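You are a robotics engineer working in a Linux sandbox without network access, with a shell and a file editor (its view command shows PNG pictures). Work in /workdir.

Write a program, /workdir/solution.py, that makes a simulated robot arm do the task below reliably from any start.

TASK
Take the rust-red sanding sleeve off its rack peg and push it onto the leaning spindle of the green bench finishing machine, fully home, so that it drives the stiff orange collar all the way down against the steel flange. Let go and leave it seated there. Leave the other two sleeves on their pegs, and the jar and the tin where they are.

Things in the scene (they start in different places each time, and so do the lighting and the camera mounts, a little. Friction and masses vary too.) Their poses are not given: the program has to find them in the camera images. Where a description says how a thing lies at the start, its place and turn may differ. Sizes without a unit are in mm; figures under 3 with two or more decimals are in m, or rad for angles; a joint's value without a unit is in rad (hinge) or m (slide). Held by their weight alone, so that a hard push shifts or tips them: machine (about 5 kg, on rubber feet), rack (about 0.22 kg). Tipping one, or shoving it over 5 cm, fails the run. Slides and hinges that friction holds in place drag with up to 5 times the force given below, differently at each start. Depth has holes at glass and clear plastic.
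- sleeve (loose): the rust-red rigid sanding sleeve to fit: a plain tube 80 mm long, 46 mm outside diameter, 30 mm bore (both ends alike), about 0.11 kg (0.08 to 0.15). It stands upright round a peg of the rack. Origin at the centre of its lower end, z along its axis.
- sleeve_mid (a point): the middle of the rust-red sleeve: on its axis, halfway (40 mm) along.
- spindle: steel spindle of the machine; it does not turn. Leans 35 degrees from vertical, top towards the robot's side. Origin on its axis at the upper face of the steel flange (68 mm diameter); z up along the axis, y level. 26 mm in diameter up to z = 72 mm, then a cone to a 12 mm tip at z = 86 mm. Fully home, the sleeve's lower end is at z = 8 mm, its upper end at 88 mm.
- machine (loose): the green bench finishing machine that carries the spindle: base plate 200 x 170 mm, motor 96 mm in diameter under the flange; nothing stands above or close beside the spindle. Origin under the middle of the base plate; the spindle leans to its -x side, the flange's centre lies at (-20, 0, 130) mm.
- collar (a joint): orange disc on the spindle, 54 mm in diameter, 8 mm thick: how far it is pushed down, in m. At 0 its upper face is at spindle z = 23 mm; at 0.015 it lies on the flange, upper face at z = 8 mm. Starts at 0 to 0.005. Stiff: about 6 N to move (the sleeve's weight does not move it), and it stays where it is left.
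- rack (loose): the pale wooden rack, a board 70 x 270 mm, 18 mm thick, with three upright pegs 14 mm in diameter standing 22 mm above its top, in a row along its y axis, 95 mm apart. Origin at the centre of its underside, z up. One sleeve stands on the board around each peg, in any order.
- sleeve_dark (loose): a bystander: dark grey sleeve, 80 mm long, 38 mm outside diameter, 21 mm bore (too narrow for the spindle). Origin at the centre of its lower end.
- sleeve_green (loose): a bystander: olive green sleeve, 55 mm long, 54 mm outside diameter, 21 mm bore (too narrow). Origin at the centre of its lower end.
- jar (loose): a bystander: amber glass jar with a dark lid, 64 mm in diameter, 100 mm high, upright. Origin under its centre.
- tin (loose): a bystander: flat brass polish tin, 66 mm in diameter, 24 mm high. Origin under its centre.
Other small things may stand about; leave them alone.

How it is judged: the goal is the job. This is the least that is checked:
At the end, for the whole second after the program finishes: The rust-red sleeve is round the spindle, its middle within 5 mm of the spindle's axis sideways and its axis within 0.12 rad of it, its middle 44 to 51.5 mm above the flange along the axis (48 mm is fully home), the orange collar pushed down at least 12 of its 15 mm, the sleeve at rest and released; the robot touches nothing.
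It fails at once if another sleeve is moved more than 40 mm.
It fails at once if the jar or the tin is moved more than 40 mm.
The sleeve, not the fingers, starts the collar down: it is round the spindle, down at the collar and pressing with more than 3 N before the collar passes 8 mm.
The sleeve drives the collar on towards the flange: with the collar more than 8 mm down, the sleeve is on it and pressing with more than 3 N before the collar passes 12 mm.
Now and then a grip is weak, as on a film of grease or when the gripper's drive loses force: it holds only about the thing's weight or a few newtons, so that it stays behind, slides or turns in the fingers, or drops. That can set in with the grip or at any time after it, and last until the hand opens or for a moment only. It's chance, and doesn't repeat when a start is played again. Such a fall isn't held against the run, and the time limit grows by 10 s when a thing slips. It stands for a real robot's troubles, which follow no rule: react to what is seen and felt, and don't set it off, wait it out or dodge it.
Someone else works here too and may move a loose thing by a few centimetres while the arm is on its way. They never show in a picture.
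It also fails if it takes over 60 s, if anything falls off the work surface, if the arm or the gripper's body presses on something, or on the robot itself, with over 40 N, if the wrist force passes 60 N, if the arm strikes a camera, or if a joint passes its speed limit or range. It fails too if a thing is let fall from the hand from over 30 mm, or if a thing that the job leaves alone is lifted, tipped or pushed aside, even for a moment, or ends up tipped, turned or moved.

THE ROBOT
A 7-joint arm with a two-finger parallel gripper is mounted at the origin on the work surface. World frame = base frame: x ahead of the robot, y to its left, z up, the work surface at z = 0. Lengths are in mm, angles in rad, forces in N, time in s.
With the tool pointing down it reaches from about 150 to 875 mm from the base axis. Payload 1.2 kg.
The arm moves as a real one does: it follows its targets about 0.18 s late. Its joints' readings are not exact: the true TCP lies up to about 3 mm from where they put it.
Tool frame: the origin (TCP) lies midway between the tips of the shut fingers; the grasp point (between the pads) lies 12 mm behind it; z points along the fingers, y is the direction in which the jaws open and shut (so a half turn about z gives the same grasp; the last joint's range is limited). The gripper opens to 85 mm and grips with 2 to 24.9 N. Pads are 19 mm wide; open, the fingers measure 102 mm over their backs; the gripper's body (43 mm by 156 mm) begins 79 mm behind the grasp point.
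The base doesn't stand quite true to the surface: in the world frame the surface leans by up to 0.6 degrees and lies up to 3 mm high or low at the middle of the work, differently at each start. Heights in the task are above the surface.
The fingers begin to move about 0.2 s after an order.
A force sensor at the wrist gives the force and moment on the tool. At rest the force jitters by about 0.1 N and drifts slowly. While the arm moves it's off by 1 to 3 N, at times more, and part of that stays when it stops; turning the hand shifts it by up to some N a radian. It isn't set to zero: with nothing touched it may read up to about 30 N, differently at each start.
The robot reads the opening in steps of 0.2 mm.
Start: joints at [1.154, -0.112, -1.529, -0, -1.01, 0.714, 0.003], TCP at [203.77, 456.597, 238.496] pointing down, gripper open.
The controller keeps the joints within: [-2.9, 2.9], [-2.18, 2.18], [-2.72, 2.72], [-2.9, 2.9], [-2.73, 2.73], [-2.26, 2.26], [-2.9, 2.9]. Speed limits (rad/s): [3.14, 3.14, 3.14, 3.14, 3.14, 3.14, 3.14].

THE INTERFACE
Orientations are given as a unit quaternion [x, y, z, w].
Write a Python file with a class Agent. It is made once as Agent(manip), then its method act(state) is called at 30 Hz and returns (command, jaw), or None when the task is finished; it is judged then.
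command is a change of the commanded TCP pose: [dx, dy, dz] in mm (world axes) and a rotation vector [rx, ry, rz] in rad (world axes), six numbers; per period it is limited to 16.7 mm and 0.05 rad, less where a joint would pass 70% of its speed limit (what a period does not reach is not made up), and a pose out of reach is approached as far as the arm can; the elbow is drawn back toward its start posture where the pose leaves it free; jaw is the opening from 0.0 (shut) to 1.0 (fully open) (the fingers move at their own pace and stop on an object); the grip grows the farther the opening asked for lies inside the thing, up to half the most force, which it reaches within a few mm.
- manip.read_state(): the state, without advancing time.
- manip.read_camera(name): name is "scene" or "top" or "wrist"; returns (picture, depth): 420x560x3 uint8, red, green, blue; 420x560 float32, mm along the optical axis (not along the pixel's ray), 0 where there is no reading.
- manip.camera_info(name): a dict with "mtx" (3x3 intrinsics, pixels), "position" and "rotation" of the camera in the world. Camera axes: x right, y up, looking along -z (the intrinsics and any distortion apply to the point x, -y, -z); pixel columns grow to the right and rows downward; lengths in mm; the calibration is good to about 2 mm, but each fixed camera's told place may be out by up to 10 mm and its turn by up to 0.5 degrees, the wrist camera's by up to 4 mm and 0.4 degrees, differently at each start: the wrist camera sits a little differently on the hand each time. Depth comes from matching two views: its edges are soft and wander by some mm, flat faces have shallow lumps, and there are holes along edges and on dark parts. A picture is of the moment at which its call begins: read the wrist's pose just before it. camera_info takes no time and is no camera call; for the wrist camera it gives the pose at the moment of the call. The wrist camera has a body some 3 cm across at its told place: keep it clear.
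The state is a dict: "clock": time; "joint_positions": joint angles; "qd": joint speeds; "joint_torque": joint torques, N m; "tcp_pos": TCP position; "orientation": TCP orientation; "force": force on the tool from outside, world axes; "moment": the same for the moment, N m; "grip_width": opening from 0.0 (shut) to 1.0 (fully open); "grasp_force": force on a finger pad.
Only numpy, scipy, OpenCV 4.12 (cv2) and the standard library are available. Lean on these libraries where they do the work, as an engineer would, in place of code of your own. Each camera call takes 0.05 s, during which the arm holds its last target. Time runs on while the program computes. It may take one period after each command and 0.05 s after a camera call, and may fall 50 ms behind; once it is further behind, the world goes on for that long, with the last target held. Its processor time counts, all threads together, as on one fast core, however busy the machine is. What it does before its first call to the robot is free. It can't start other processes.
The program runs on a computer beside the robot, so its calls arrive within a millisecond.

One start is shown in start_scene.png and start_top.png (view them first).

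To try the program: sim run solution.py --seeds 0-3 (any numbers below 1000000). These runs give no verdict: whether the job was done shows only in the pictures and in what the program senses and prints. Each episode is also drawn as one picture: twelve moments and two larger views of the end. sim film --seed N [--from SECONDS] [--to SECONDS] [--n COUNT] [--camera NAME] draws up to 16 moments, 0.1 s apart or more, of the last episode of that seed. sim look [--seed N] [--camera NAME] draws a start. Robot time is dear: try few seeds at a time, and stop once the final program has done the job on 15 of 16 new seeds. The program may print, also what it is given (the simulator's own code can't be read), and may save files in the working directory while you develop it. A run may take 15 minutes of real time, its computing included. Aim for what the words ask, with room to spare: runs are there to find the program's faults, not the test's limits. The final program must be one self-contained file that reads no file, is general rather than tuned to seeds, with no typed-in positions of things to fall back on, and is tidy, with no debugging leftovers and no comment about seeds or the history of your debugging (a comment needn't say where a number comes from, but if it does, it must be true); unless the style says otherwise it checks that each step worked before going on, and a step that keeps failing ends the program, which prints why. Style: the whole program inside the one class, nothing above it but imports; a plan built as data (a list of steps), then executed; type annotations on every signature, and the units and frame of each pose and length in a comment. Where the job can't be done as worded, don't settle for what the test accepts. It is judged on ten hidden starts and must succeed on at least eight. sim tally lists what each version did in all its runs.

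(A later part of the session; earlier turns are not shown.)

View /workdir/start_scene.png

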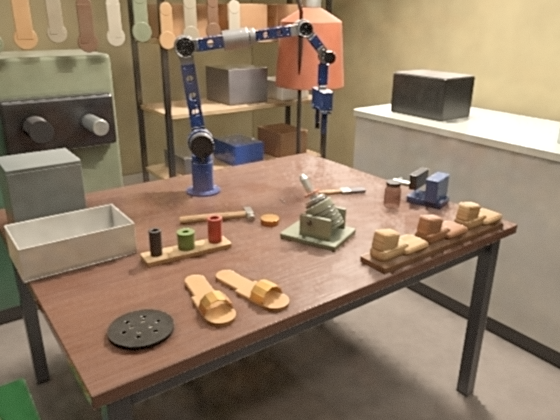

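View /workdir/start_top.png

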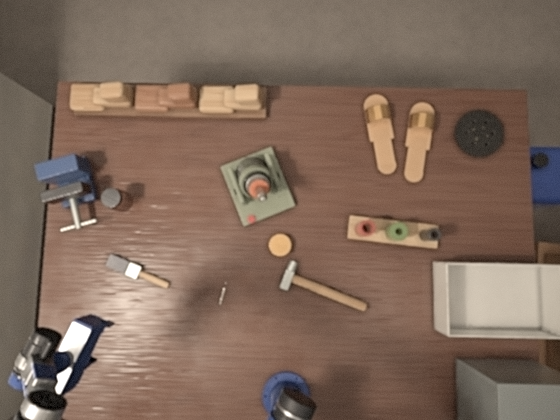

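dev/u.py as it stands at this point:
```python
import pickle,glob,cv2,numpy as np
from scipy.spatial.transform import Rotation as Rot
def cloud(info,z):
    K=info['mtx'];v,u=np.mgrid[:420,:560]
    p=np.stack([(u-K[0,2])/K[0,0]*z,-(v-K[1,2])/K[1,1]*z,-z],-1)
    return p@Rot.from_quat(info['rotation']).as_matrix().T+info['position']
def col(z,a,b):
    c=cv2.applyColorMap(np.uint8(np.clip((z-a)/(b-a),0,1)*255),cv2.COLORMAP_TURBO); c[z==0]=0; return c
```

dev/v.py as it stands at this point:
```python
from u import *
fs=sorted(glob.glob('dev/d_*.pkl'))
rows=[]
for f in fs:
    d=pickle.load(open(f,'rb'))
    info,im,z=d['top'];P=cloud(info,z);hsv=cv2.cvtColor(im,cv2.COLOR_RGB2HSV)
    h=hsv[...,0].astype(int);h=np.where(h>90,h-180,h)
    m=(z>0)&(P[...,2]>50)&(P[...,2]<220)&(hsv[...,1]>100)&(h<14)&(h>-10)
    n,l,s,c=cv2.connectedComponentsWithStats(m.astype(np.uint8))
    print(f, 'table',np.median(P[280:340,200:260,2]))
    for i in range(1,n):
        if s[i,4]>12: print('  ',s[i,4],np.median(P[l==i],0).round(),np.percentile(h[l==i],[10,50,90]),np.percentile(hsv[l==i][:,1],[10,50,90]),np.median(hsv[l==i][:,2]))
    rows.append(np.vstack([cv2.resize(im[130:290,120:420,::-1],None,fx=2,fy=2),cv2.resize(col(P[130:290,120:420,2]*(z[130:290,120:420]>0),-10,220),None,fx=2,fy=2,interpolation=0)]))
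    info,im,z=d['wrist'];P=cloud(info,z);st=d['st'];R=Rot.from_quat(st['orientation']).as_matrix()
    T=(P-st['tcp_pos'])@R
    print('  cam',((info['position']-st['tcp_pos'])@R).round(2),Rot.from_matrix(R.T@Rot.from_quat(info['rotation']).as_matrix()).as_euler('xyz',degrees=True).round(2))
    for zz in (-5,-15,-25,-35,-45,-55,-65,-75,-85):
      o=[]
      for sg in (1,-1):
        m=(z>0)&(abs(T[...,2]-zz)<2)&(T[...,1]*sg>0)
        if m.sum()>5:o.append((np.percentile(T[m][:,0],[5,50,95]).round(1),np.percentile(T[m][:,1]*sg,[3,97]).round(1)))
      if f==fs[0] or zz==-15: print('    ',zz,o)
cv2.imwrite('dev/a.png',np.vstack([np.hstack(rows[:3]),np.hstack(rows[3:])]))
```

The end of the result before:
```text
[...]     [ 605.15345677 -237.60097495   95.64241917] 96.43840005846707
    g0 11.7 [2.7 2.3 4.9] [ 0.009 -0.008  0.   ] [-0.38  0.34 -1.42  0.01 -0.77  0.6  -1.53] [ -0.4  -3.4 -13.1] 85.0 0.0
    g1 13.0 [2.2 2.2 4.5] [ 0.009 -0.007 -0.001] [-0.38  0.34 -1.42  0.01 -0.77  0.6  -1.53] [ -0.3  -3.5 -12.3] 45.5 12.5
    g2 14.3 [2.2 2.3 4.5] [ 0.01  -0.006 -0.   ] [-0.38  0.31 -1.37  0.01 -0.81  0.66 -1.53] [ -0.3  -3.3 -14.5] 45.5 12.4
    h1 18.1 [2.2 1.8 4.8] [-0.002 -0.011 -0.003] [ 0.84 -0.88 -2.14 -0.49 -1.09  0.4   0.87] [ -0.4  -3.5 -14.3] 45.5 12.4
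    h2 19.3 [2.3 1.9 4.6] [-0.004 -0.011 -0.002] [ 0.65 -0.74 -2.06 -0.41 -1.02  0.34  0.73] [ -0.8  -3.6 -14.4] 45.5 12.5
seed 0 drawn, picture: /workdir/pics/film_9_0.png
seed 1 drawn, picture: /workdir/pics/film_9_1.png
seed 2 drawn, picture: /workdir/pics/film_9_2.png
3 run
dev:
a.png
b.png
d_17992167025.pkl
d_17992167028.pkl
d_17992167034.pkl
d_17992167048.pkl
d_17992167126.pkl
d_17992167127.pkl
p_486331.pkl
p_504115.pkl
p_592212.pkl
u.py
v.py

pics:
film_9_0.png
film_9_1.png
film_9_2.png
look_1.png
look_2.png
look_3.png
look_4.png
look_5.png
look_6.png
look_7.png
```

```bash
cd /workdir; cat > dev/v.py <<'E'
from u import *
L,S=pickle.load(open('dev/p_592212.pkl','rb'))
a=[]
for n in ['m1','m2','m3','r1','g1','h1']:
    st,i,im,z=S[n];a.append(np.vstack([im[...,::-1],col(z,80,400)]))
cv2.imwrite('dev/a.png',np.vstack([np.hstack(a[:3]),np.hstack(a[3:])]))
for st,p,q in L[-170::5]: print(round(st['clock'],2),p.round(1),(st['tcp_pos']-p).round(2),st['force'].round(1))
print()
for st,p,q in L[-330:-170:4]: print(round(st['clock'],2),p.round(1),(st['tcp_pos']-p).round(2),st['force'].round(1))
print()
for st,p,q in L[370:410]: print(round(st['clock'],2),round(st['grip_width']*85,1),round(st['grasp_force'],1),st['force'].round(1))
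E
python3 dev/v.py
```

View /workdir/dev/a.png

View /workdir/pics/film_9_0.png

```text
20.57 [521.3 223.3 267.3] [3.46 0.55 4.54] [  5.7   8.1 -15.7]
20.73 [521.3 223.3 267.3] [3.42 1.51 4.72] [  5.4   8.3 -16. ]
20.95 [521.3 223.3 267.4] [3.   2.98 4.75] [  5.3   8.1 -15.6]
21.12 [521.7 223.3 267.7] [2.29 4.42 4.54] [  5.5   8.9 -15.9]
21.28 [522.2 223.2 268. ] [2.78 3.11 4.55] [  5.5   8.8 -15.4]
21.45 [522.6 223.1 268.3] [3.07 2.06 4.44] [  5.6   8.3 -15.6]
21.62 [523.  223.1 268.5] [3.2 1.6 4.4] [  5.5   8.5 -15.8]
21.78 [523.4 223.  268.8] [3.24 1.47 4.41] [  5.7   8.6 -15.7]
21.95 [523.8 223.  269.1] [3.21 1.5  4.41] [  5.5   8.4 -15.6]
22.12 [524.2 222.9 269.4] [3.18 1.56 4.38] [  5.7   8.2 -15.7]
22.28 [524.4 222.9 269.6] [3.33 1.57 4.51] [  5.5   8.4 -15.7]
22.45 [524.  222.9 269.3] [3.88 1.49 4.9 ] [  5.5   8.5 -15.7]
22.62 [523.6 223.  269. ] [4.25 1.36 5.14] [  5.4   8.3 -15.6]
22.78 [523.2 223.  268.7] [4.58 1.26 5.37] [  5.5   8.2 -15.9]
22.95 [522.8 223.1 268.4] [4.68 1.76 5.61] [  5.3   8.6 -15.7]
23.12 [522.4 223.2 268.1] [4.85 2.16 6.3 ] [  5.6   8.4 -15.5]
23.28 [522.  223.2 267.9] [4.34 1.85 5.65] [  5.3   8.1 -15.6]
23.45 [521.6 223.3 267.6] [4.09 1.66 5.24] [  5.3   8.3 -15.6]
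23.62 [521.3 223.4 267.3] [3.92 1.48 5.02] [  5.6   8.3 -15.7]
23.78 [521.4 223.9 267.3] [3.56 1.13 4.81] [  5.7   8.3 -15.4]
23.95 [521.4 224.4 267.3] [3.4  0.95 4.89] [  5.8   8.1 -15.7]
24.12 [521.5 224.9 267.3] [3.22 0.77 4.94] [  5.6   8.4 -15.7]
24.28 [521.6 225.4 267.3] [3.07 0.63 4.54] [  5.9   8.3 -15.6]
24.45 [521.7 225.9 267.3] [2.93 0.49 3.47] [  5.3   7.9 -15.5]
24.62 [521.7 226.4 267.3] [2.75 0.31 2.73] [  5.6   8.4 -15.6]
24.78 [521.8 226.9 267.3] [3.12 0.6  3.7 ] [  5.    8.3 -15.5]
24.95 [521.9 227.2 267.3] [3.33 0.97 4.27] [  5.5   8.3 -15.8]
25.12 [521.8 226.7 267.3] [3.56 1.79 4.53] [  5.4   8.  -15.6]
25.28 [521.7 226.2 267.3] [3.62 2.31 4.51] [  5.4   8.1 -15.6]
25.45 [521.6 225.7 267.3] [3.7  2.8  4.52] [  5.5   8.2 -15.7]
25.62 [521.5 225.2 267.3] [4.08 2.97 4.79] [  5.6   8.  -15.8]
25.78 [521.5 224.7 267.3] [4.25 2.69 5.69] [  5.5   8.5 -15.6]
25.95 [521.4 224.2 267.3] [4.34 2.64 6.49] [  5.6   8.4 -15.4]
26.12 [521.3 223.7 267.3] [4.11 2.36 6.04] [  5.7   7.9 -15.4]

15.13 [ 408.6 -341.4  102.4] [3.45 1.65 4.46] [  4.5   9.3 -16.4]
15.32 [ 408.6 -341.4  108.4] [ 3.48  1.58 -1.29] [  4.6   9.1 -16.7]
15.45 [ 408.6 -341.4  131.7] [  2.88   2.07 -19.37] [  5.3   9.8 -16.4]
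15.58 [ 408.6 -341.4  166.5] [  2.89   2.06 -35.12] [  4.5   7.5 -16.8]
15.72 [ 408.6 -341.4  206.2] [  3.66   1.42 -43.61] [  5.4   9.2 -15.2]
15.85 [ 408.6 -341.4  244.3] [  4.07   1.08 -44.19] [  5.6   9.5 -17. ]
15.98 [ 408.6 -341.4  274.2] [  4.21   0.94 -36.22] [  5.    9.  -15.8]
16.12 [ 408.6 -341.4  289.3] [  4.1    1.   -19.65] [  6.    9.1 -15.2]
16.25 [ 408.8 -339.4  289.9] [ 3.63 -0.86 -0.82] [  5.2   8.4 -15.7]
16.38 [ 409.7 -330.6  289.4] [ 2.15 -8.05  3.73] [  4.    8.6 -16.8]
16.52 [ 411.2 -315.7  288.6] [  1.45 -19.36   7.33] [  4.8   9.5 -15.8]
16.65 [ 413.3 -295.2  287.5] [ -0.39 -25.48   7.47] [  4.6   8.4 -16. ]
16.78 [ 415.8 -269.9  286.1] [  0.08 -29.69   7.9 ] [  4.4   9.6 -15.8]
16.92 [ 418.8 -240.4  284.6] [ -0.78 -36.04   8.41] [  5.    8.9 -17.4]
17.05 [ 422.2 -207.4  282.8] [ -2.6  -43.08   8.64] [  5.7   7.2 -15.5]
17.18 [ 425.8 -171.7  280.9] [ -2.65 -46.87   8.99] [  3.8   9.8 -16. ]
17.32 [ 429.6 -133.9  278.8] [ -2.76 -49.96   9.25] [  4.3   9.2 -16.2]
17.45 [433.6 -94.7 276.7] [ -2.8  -52.18   9.41] [  4.7   8.8 -17.9]
17.58 [437.6 -54.8 274.6] [ -2.61 -53.13   9.48] [  6.    9.8 -17.3]
17.72 [441.6 -15.  272.4] [ -3.01 -53.39   9.17] [  2.3   9.6 -16.1]
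17.85 [445.6  24.2 270.3] [ -3.14 -53.18   8.73] [  6.7   9.9 -16.4]
17.98 [449.4  62.  268.3] [ -3.06 -50.64   8.36] [  2.6  10.3 -15.9]
18.12 [453.   97.7 266.3] [ -3.36 -46.56   7.71] [  5.3   9.1 -16.5]
18.25 [456.4 130.7 264.6] [ -3.57 -43.06   7.46] [  3.4   6.7 -17.3]
18.38 [459.4 160.2 263. ] [ -3.13 -39.08   8.18] [  7.    8.6 -13.7]
18.52 [461.9 185.5 261.6] [ -2.33 -33.69   8.32] [  4.1   8.5 -16.4]
18.65 [464.  206.  260.5] [ -2.45 -27.96   5.71] [  4.8   9.2 -17.1]
18.78 [465.5 221.  259.7] [ -2.54 -21.38   3.23] [  5.5   8.6 -14.5]
18.92 [466.4 229.7 259.2] [ -1.79 -13.26   2.96] [  6.5   8.8 -15.7]
19.05 [466.6 231.7 259.1] [-1.   -4.51  2.57] [  5.3   8.  -15.6]
19.18 [466.6 231.7 259.1] [ 0.54 -0.02  3.22] [  4.9   8.2 -15.1]
19.32 [466.6 231.7 259.1] [1.94 0.93 4.05] [  5.3   8.1 -15.9]
19.45 [466.6 231.7 259.1] [2.78 1.13 4.38] [  5.1   8.4 -15.7]
19.58 [466.6 231.7 259.1] [3.38 1.62 4.64] [  5.7   8.3 -15.8]
19.72 [466.6 231.7 259.1] [3.53 1.55 4.67] [  5.4   8.3 -15.5]
19.9 [480.8 229.6 261.3] [-9.78  3.71  2.68] [  4.    8.3 -15.7]
20.03 [507.1 225.5 265.2] [-25.06   6.27   0.48] [  4.8   8.  -16.2]
20.17 [521.3 223.3 267.3] [-18.18   5.31   1.73] [  5.9   7.  -15.5]
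20.3 [521.3 223.3 267.3] [-1.69 -1.63  3.82] [  6.4   6.9 -15.2]
20.43 [521.3 223.3 267.3] [ 2.67 -0.42  4.29] [  5.6   8.1 -15.5]

12.68 85.0 0.0 [  4.7   9.3 -15.4]
12.72 85.0 0.0 [  4.7   9.4 -15.5]
12.75 85.0 0.0 [  4.6   9.3 -15.3]
12.78 85.0 0.0 [  4.7   9.4 -15.3]
12.82 85.0 0.0 [  4.7   9.3 -15.5]
12.85 83.6 0.0 [  4.7   9.3 -15.3]
12.88 80.5 0.0 [  4.8   9.4 -15.3]
12.92 77.0 0.0 [  4.7   9.3 -15.4]
12.95 72.8 0.0 [  4.6   9.3 -15.4]
12.98 68.7 0.0 [  4.7   9.4 -15.2]
13.02 64.6 0.0 [  4.9   9.4 -15.3]
13.05 60.2 0.0 [  4.7   9.3 -15.3]
13.08 55.9 0.0 [  4.8   9.3 -15.3]
13.12 51.5 0.0 [  4.8   9.3 -15.4]
13.15 47.2 0.0 [  4.8   9.2 -15.1]
13.18 44.9 12.4 [  4.3   9.7 -15.3]
13.22 44.9 12.5 [  4.7   9.1 -15. ]
13.25 44.9 12.4 [  4.6   9.2 -15.1]
13.28 44.9 12.4 [  4.6   9.1 -15.3]
13.32 44.9 12.4 [  4.8   9.  -15.4]
13.35 44.9 12.4 [  4.7   9.2 -15.2]
13.38 44.9 12.4 [  4.7   9.2 -15.4]
13.42 44.9 12.4 [  4.6   9.2 -15.3]
13.45 44.9 12.4 [  4.5   9.2 -15.3]
13.48 44.9 12.4 [  4.6   9.3 -15.4]
13.52 44.9 12.4 [  4.6   9.3 -15.2]
13.55 44.9 12.4 [  4.6   9.2 -15.3]
13.58 44.9 12.4 [  4.6   9.3 -15.3]
13.62 44.9 12.4 [  4.6   9.3 -15.3]
13.65 44.9 12.4 [  4.6   9.3 -15.3]
13.68 44.9 12.4 [  4.7   9.3 -15.3]
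13.72 44.9 12.4 [  4.5   9.2 -15.3]
13.75 44.9 12.4 [  4.5   9.2 -15.3]
13.78 44.9 12.4 [  4.6   9.3 -15.3]
13.82 44.9 12.4 [  4.7   9.2 -15.3]
13.85 44.9 12.4 [  4.6   9.2 -15.4]
13.88 44.9 12.4 [  4.7   9.1 -15.5]
13.92 44.9 12.4 [  4.5   9.2 -15.4]
14.0 44.9 12.4 [  4.7   9.3 -15.3]
14.03 44.9 12.4 [  4.5   9.3 -15.3]
```

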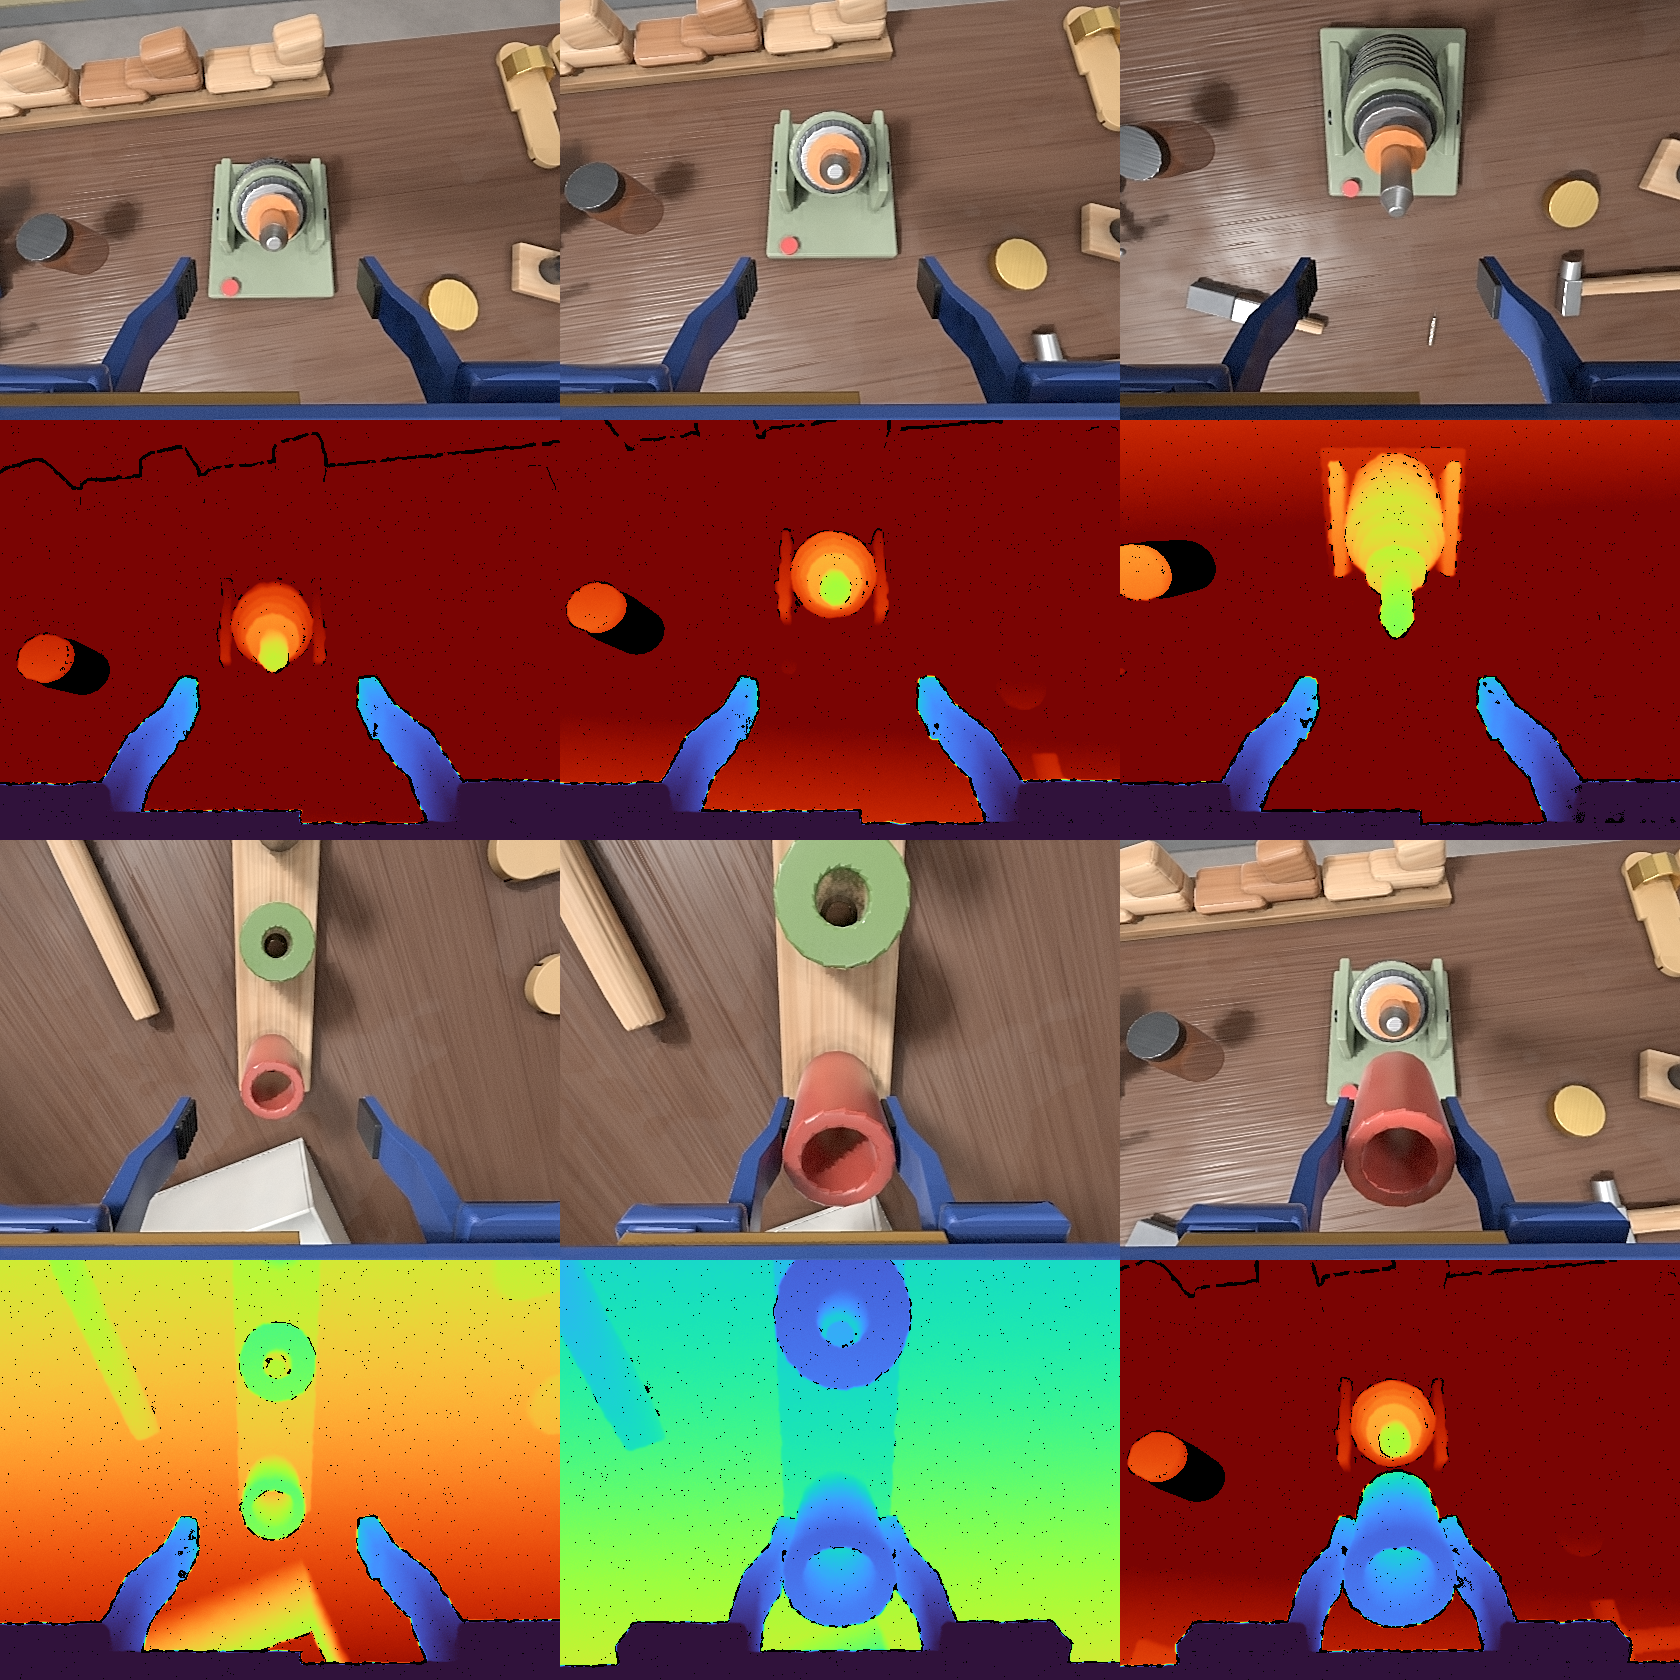

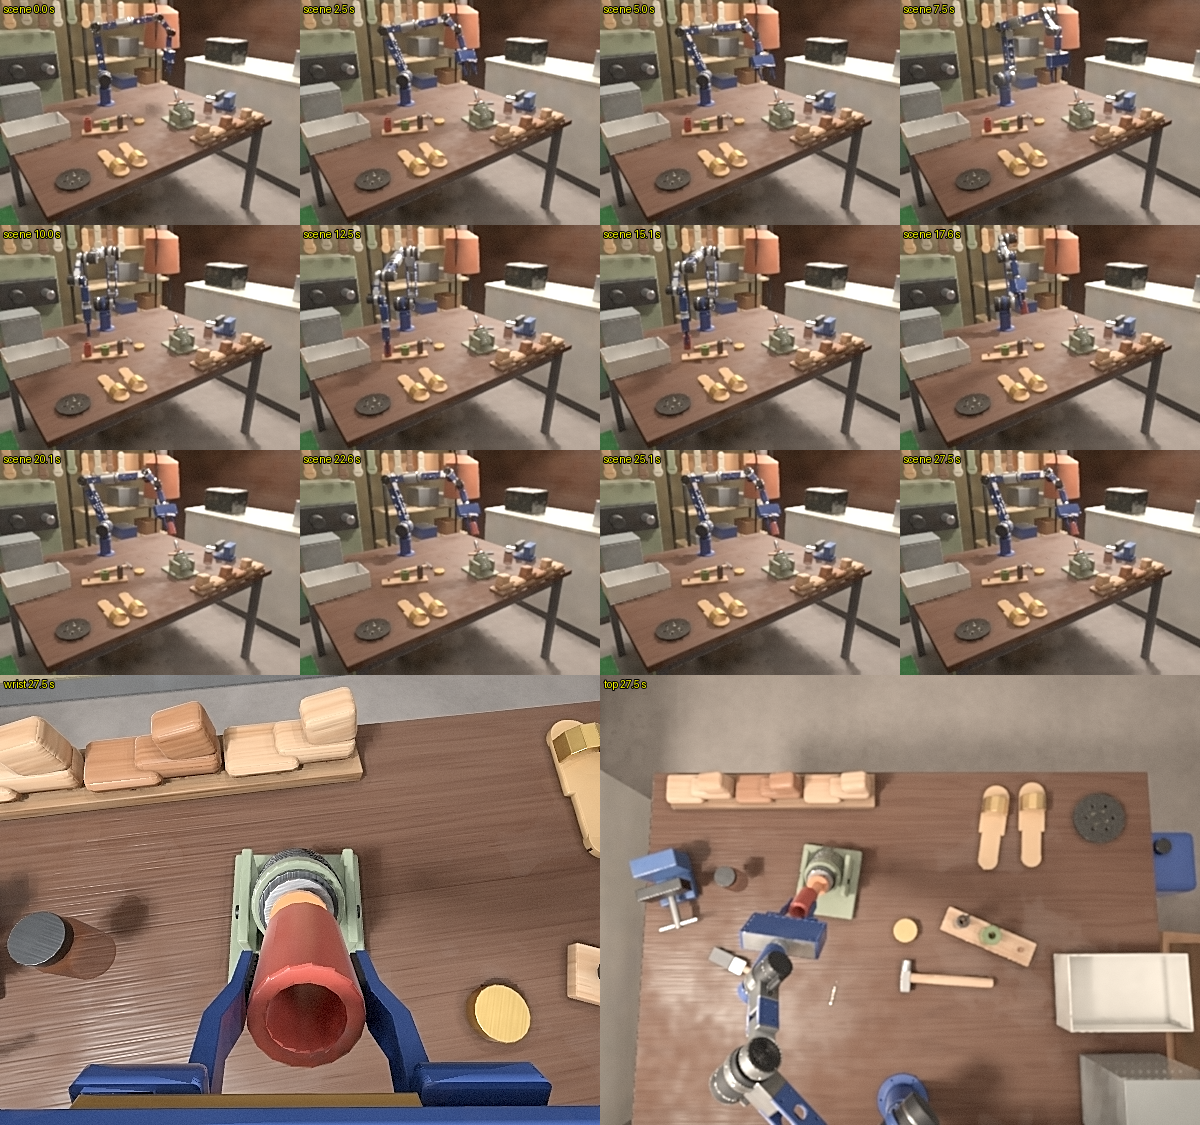

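```bash
cd /workdir; cat > dev/v.py <<'E'
from u import *
import time
from scipy.optimize import least_squares
np.set_printoptions(suppress=True,precision=2,linewidth=200)
def rz(P,o,a):
    d=P-o;z=d@a;return np.c_[np.linalg.norm(d-z[:,None]*a,axis=1),z]
def pd(q,prof):
    A=prof[:-1];B=prof[1:]-A;d=q[:,None]-A;t=np.clip((d*B).sum(-1)/(B*B).sum(-1),0,1);e=d-t[...,None]*B
    n=np.linalg.norm(e,axis=-1);k=n.argmin(1);i=np.arange(len(q));e=e[i,k]
    return n[i,k]*np.sign(e[:,1]*B[k,0]-e[:,0]*B[k,1])
def ax(y,t=.6109): return np.array([-np.cos(y)*np.sin(t),-np.sin(y)*np.sin(t),np.cos(t)])
pl=[]
for f,c,y in (('592212',[592,212,165],-.152),('486331',[486,332,158],.47),('504115',[505,115,158],-.083)):
  L,S=pickle.load(open('dev/p_%s.pkl'%f,'rb'));row=[]
  for n in ['m1','m2','m3','h1']:
    st,i,im,z=S[n];P=cloud(i,z);hsv=cv2.cvtColor(im,cv2.COLOR_RGB2HSV)
    g=cv2.morphologyEx(z,cv2.MORPH_GRADIENT,np.ones((3,3)))
    m=(z>0)&(np.linalg.norm(P-c,axis=-1)<85)&((g<8)|(cv2.erode(z,np.ones((3,3)))==0)&False)
    Q=P[m];x=np.r_[c-ax(y)*25,y,21]
    for it in range(2):
      q=rz(Q,x[:3],ax(x[3]));s=Q[(q[:,0]<(40,32)[it])&(q[:,1]>(-15,-3)[it])]
      x=least_squares(lambda x:pd(rz(s,x[:3],ax(x[3])),np.array([[0,86],[6,86],[13,72],[13,x[4]],[27,x[4]],[27,x[4]-8],[13.1,x[4]-8],[13.1,0],[34,0],[34,-8]])),x,loss='soft_l1',f_scale=1,x_scale=[1,1,1,.02,1]).x
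    print(f,n,len(s),x,np.degrees(x[3]).round(1),np.degrees(y).round(1),'tip',x[:3]+86*ax(x[3]))
    q=rz(Q,x[:3],ax(x[3]));img=np.zeros((560,300,3),np.uint8);u=(q[:,0]*4).astype(int);v=((95-q[:,1])*4).astype(int);k=(u<300)&(v>=0)&(v<560);img[v[k],u[k]]=im[m][k][:,::-1]
    cv2.polylines(img,[np.int32([(r*4,(95-h)*4) for r,h in [[0,86],[6,86],[13,72],[13,x[4]],[27,x[4]],[27,0],[34,0]]])],False,(255,0,0));row.append(img)
    if n=='m2':
      q=rz(P.reshape(-1,3),x[:3],ax(x[3]));k=(q[:,0]>17)&(q[:,0]<24)&(abs(q[:,1]-x[4])<2);print('  collar hsv',np.percentile(hsv.reshape(-1,3)[k],[5,50,95],axis=0).ravel())
  for n in ['r1','g1','g2','h1','h2']:
    st,i,im,z=S[n];P=cloud(i,z);hsv=cv2.cvtColor(im,cv2.COLOR_RGB2HSV);R=Rot.from_quat(st['orientation']).as_matrix();T=(P-st['tcp_pos'])@R
    h=hsv[...,0].astype(int);h=np.where(h>90,h-180,h)
    m=(z>0)&(h<7)&(h>-10)&(hsv[...,1]>90)&(np.linalg.norm(T[...,:2],axis=-1)<45)&(T[...,2]<(50 if n!='r1' else 130))
    m=cv2.erode(m.astype(np.uint8),np.ones((3,3)))>0;s=T[m][::5]
    A=lambda x:np.array([x[3],x[4],1])/np.linalg.norm([x[3],x[4],1])
    t=time.time()
    r=least_squares(lambda x:pd(rz(s,x[:3],A(x)),np.array([[15,40],[23,40],[23,-40],[15,-40],[15,40.]])),np.r_[0,0,s[:,2].min()+40,0,0],loss='soft_l1',x_scale=[1,1,1,.02,.02]);x=r.x
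    print(f,n,len(s),x[:3],np.degrees(x[3:]),'end',x[:3]+40*A(x),np.std(r.fun).round(2),round(time.time()-t,3),np.percentile(h[m],[5,50,95]),np.percentile(hsv[m][:,1],[5,50,95]))
    if n in('r1','h1'):
      q=rz(T[m],x[:3],A(x));img=np.zeros((560,200,3),np.uint8);u=(q[:,0]*4).astype(int);v=((60+q[:,1])*4).astype(int);k=(u<200)&(v>=0)&(v<560);img[v[k],u[k]]=im[m][k][:,::-1];cv2.rectangle(img,(60,80),(92,400),(255,0,0));row.append(img)
  pl.append(np.hstack(row))
cv2.imwrite('dev/a.png',np.vstack(pl))
E
python3 dev/v.py
```

View /workdir/dev/a.png

```text
592212 m1 2052 [592.45 214.97 137.18  -0.12  87.24] -6.7 -8.7 tip [543.46 220.73 207.62]
592212 m2 1947 [594.07 214.55 138.06  -0.09  87.89] -5.3 -8.7 tip [544.95 219.13 208.5 ]
Traceback (most recent call last):
  File "/workdir/dev/v.py", line 27, in <module>
    q=rz(P.reshape(-1,3),x[:3],ax(x[3]));k=(q[:,0]>17)&(q[:,0]<24)&(abs(q[:,1]-x[4])<2);print('  collar hsv',np.percentile(hsv.reshape(-1,3)[k],[5,50,95],axis=0).ravel())
                                                                                                             ~~~~~~~~~~~~~^^^^^^^^^^^^^^^^^^^^^^^^^^^^^^^^^^^^^^^
IndexError: index 0 is out of bounds for axis 0 with size 0
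```

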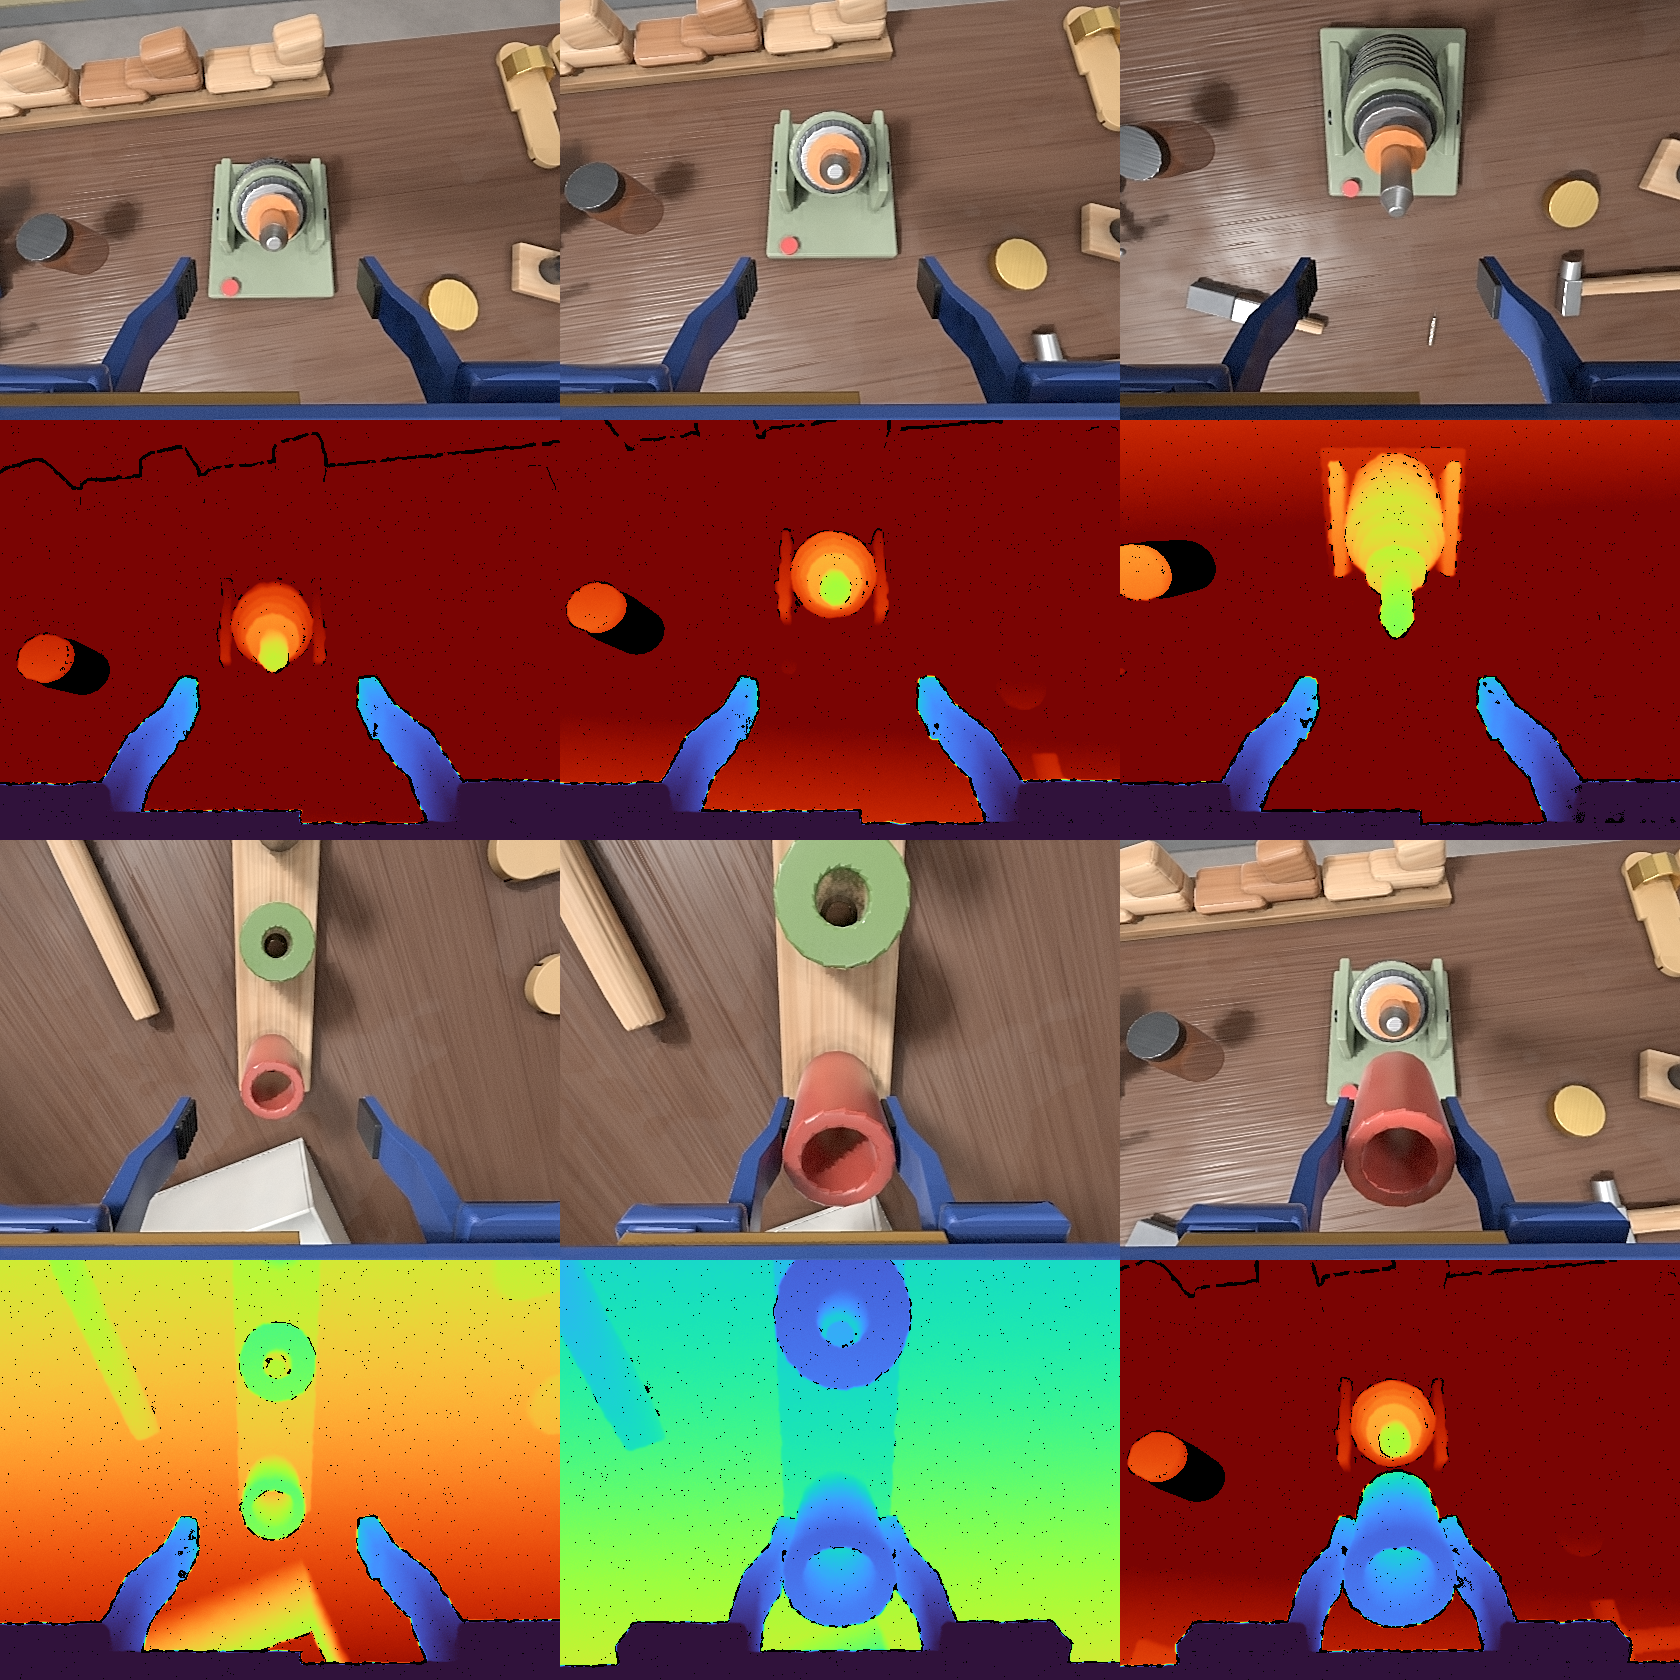

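```bash
cd /workdir; python3 - <<'E'
s=open('dev/v.py').read()
s=s.replace("def ax(y","""def box(q,r0,r1,z0,z1):
    a=np.maximum(r0-q[:,0],q[:,0]-r1);b=np.maximum(z0-q[:,1],q[:,1]-z1)
    return np.hypot(np.maximum(a,0),np.maximum(b,0))+np.minimum(np.maximum(a,b),0)
def sp(q,c):
    s=np.maximum(box(q,-99,13,-20,86),((q[:,0]-13)*2+(q[:,1]-72))/5**.5)
    return np.minimum.reduce([s,box(q,-99,27,c-8,c),box(q,-99,34,-8,0)])
def ax(y""")
s=s.replace("pd(rz(s,x[:3],ax(x[3])),np.array([[0,86],[6,86],[13,72],[13,x[4]],[27,x[4]],[27,x[4]-8],[13.1,x[4]-8],[13.1,0],[34,0],[34,-8]]))","np.r_[sp(rz(s,x[:3],ax(x[3])),x[4]),(x[4]-21)*3]")
s=s.replace("pd(rz(s,x[:3],A(x)),np.array([[15,40],[23,40],[23,-40],[15,-40],[15,40.]]))","box(rz(s,x[:3],A(x)),15,23,-40,40)")
s=s.replace("loss='soft_l1',f_scale=1","loss=('soft_l1','cauchy')[it],f_scale=1")
open('dev/v.py','w').write(s)
E
python3 dev/v.py
```

View /workdir/dev/a.png

```text
592212 m1 2032 [590.55 214.85 136.31  -0.12  22.34] -6.9 -8.7 tip [541.58 220.79 206.75]
592212 m2 1939 [590.23 214.3  135.81  -0.11  22.52] -6.2 -8.7 tip [541.19 219.66 206.26]
  collar hsv [ 11. 111. 164.  13. 122. 255.  14. 155. 255.]
592212 m3 4128 [610.14 211.41 150.45  -0.13  30.49] -7.4 -8.7 tip [561.22 217.78 220.9 ]
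592212 h1 1943 [590.16 214.19 135.78  -0.12  22.56] -6.6 -8.7 tip [541.16 219.88 206.22]
592212 r1 422 [14.56  0.16 92.63] [0.68 0.79] end [ 15.03   0.71 132.62] 0.82 0.02 [3. 3. 6.] [111.   123.   175.65]
592212 g1 2085 [ 1.08 -3.06 -4.75] [0.46 0.13] end [ 1.4  -2.97 35.25] 0.65 0.037 [2. 3. 6.] [119. 137. 206.]
592212 g2 2149 [ 1.14 -2.91 -4.74] [0.52 0.44] end [ 1.5  -2.61 35.26] 0.59 0.033 [2. 3. 6.] [119. 139. 201.]
592212 h1 2261 [ 1.24 -3.07 -4.82] [0.47 0.31] end [ 1.58 -2.85 35.18] 0.68 0.037 [2. 3. 5.] [118. 148. 209.]
592212 h2 2219 [ 1.21 -3.02 -4.83] [0.48 0.38] end [ 1.55 -2.75 35.17] 0.52 0.037 [2. 4. 5.] [123. 148. 211.]
486331 m1 1887 [497.67 328.23 132.02   0.47  20.77] 26.9 26.9 tip [453.67 305.94 202.46]
486331 m2 1930 [497.83 328.14 132.02   0.48  20.8 ] 27.3 26.9 tip [453.99 305.54 202.46]
  collar hsv [  9. 113. 173.  11. 120. 254.  12. 134. 255.]
486331 m3 4154 [498.73 328.13 132.86   0.47  20.74] 26.7 26.9 tip [454.67 305.95 203.31]
486331 h1 1882 [497.86 328.62 132.11   0.48  20.76] 27.4 26.9 tip [454.06 305.93 202.55]
486331 r1 353 [14.8  -8.22 93.75] [0.75 0.4 ] end [ 15.33  -7.94 133.75] 0.66 0.013 [3. 3. 5.] [110.15 124.   166.  ]
486331 g1 1703 [ 1.73  0.98 -5.02] [0.68 0.65] end [ 2.2   1.43 34.97] 0.64 0.021 [2. 3. 5.] [110.   137.   221.45]
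486331 g2 1868 [ 1.93  0.93 -4.97] [0.75 0.59] end [ 2.46  1.34 35.02] 0.5 0.023 [2. 3. 5.] [111. 136. 214.]
486331 h1 2157 [ 1.68  0.92 -2.77] [1.11 0.22] end [ 2.45  1.07 37.22] 0.66 0.029 [2. 3. 4.] [107. 142. 196.]
486331 h2 2198 [ 1.71  0.91 -2.74] [1.24 0.18] end [ 2.57  1.03 37.25] 0.57 0.029 [2. 3. 5.] [109. 143. 196.]
504115 m1 2090 [496.78 111.99 129.21  -0.09  20.43] -5.2 -4.8 tip [447.66 116.5  199.66]
504115 m2 1931 [496.43 111.26 128.97  -0.09  20.53] -4.9 -4.8 tip [447.28 115.46 199.42]
  collar hsv [ 11.   138.   162.    12.   145.   246.    12.   154.25 255.  ]
504115 m3 4926 [519.89 110.98 134.76  -0.08  30.4 ] -4.7 -4.8 tip [470.73 115.04 205.2 ]
504115 h1 2049 [496.45 111.23 129.03  -0.08  28.54] -4.8 -4.8 tip [447.3  115.4  199.47]
504115 r1 394 [13.4   6.2  98.67] [ 0.49 -0.16] end [ 13.74   6.09 138.67] 1.03 0.019 [3. 3. 5.] [116. 132. 180.]
504115 g1 2063 [ 0.62 -2.39 -5.63] [0.05 0.07] end [ 0.66 -2.35 34.37] 0.68 0.031 [2. 3. 5.] [123. 147. 205.]
504115 g2 2230 [ 0.71 -2.32 -5.57] [0.22 0.07] end [ 0.86 -2.27 34.43] 0.6 0.032 [2. 3. 4.] [124. 148. 205.]
504115 h1 2295 [ 0.74 -2.39 -5.78] [0.15 0.11] end [ 0.85 -2.31 34.22] 0.66 0.032 [1. 3. 5.] [123. 151. 227.]
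504115 h2 2285 [ 0.74 -2.38 -5.75] [0.06 0.07] end [ 0.78 -2.32 34.25] 0.66 0.03 [2. 3. 5.] [124. 150. 227.]
```

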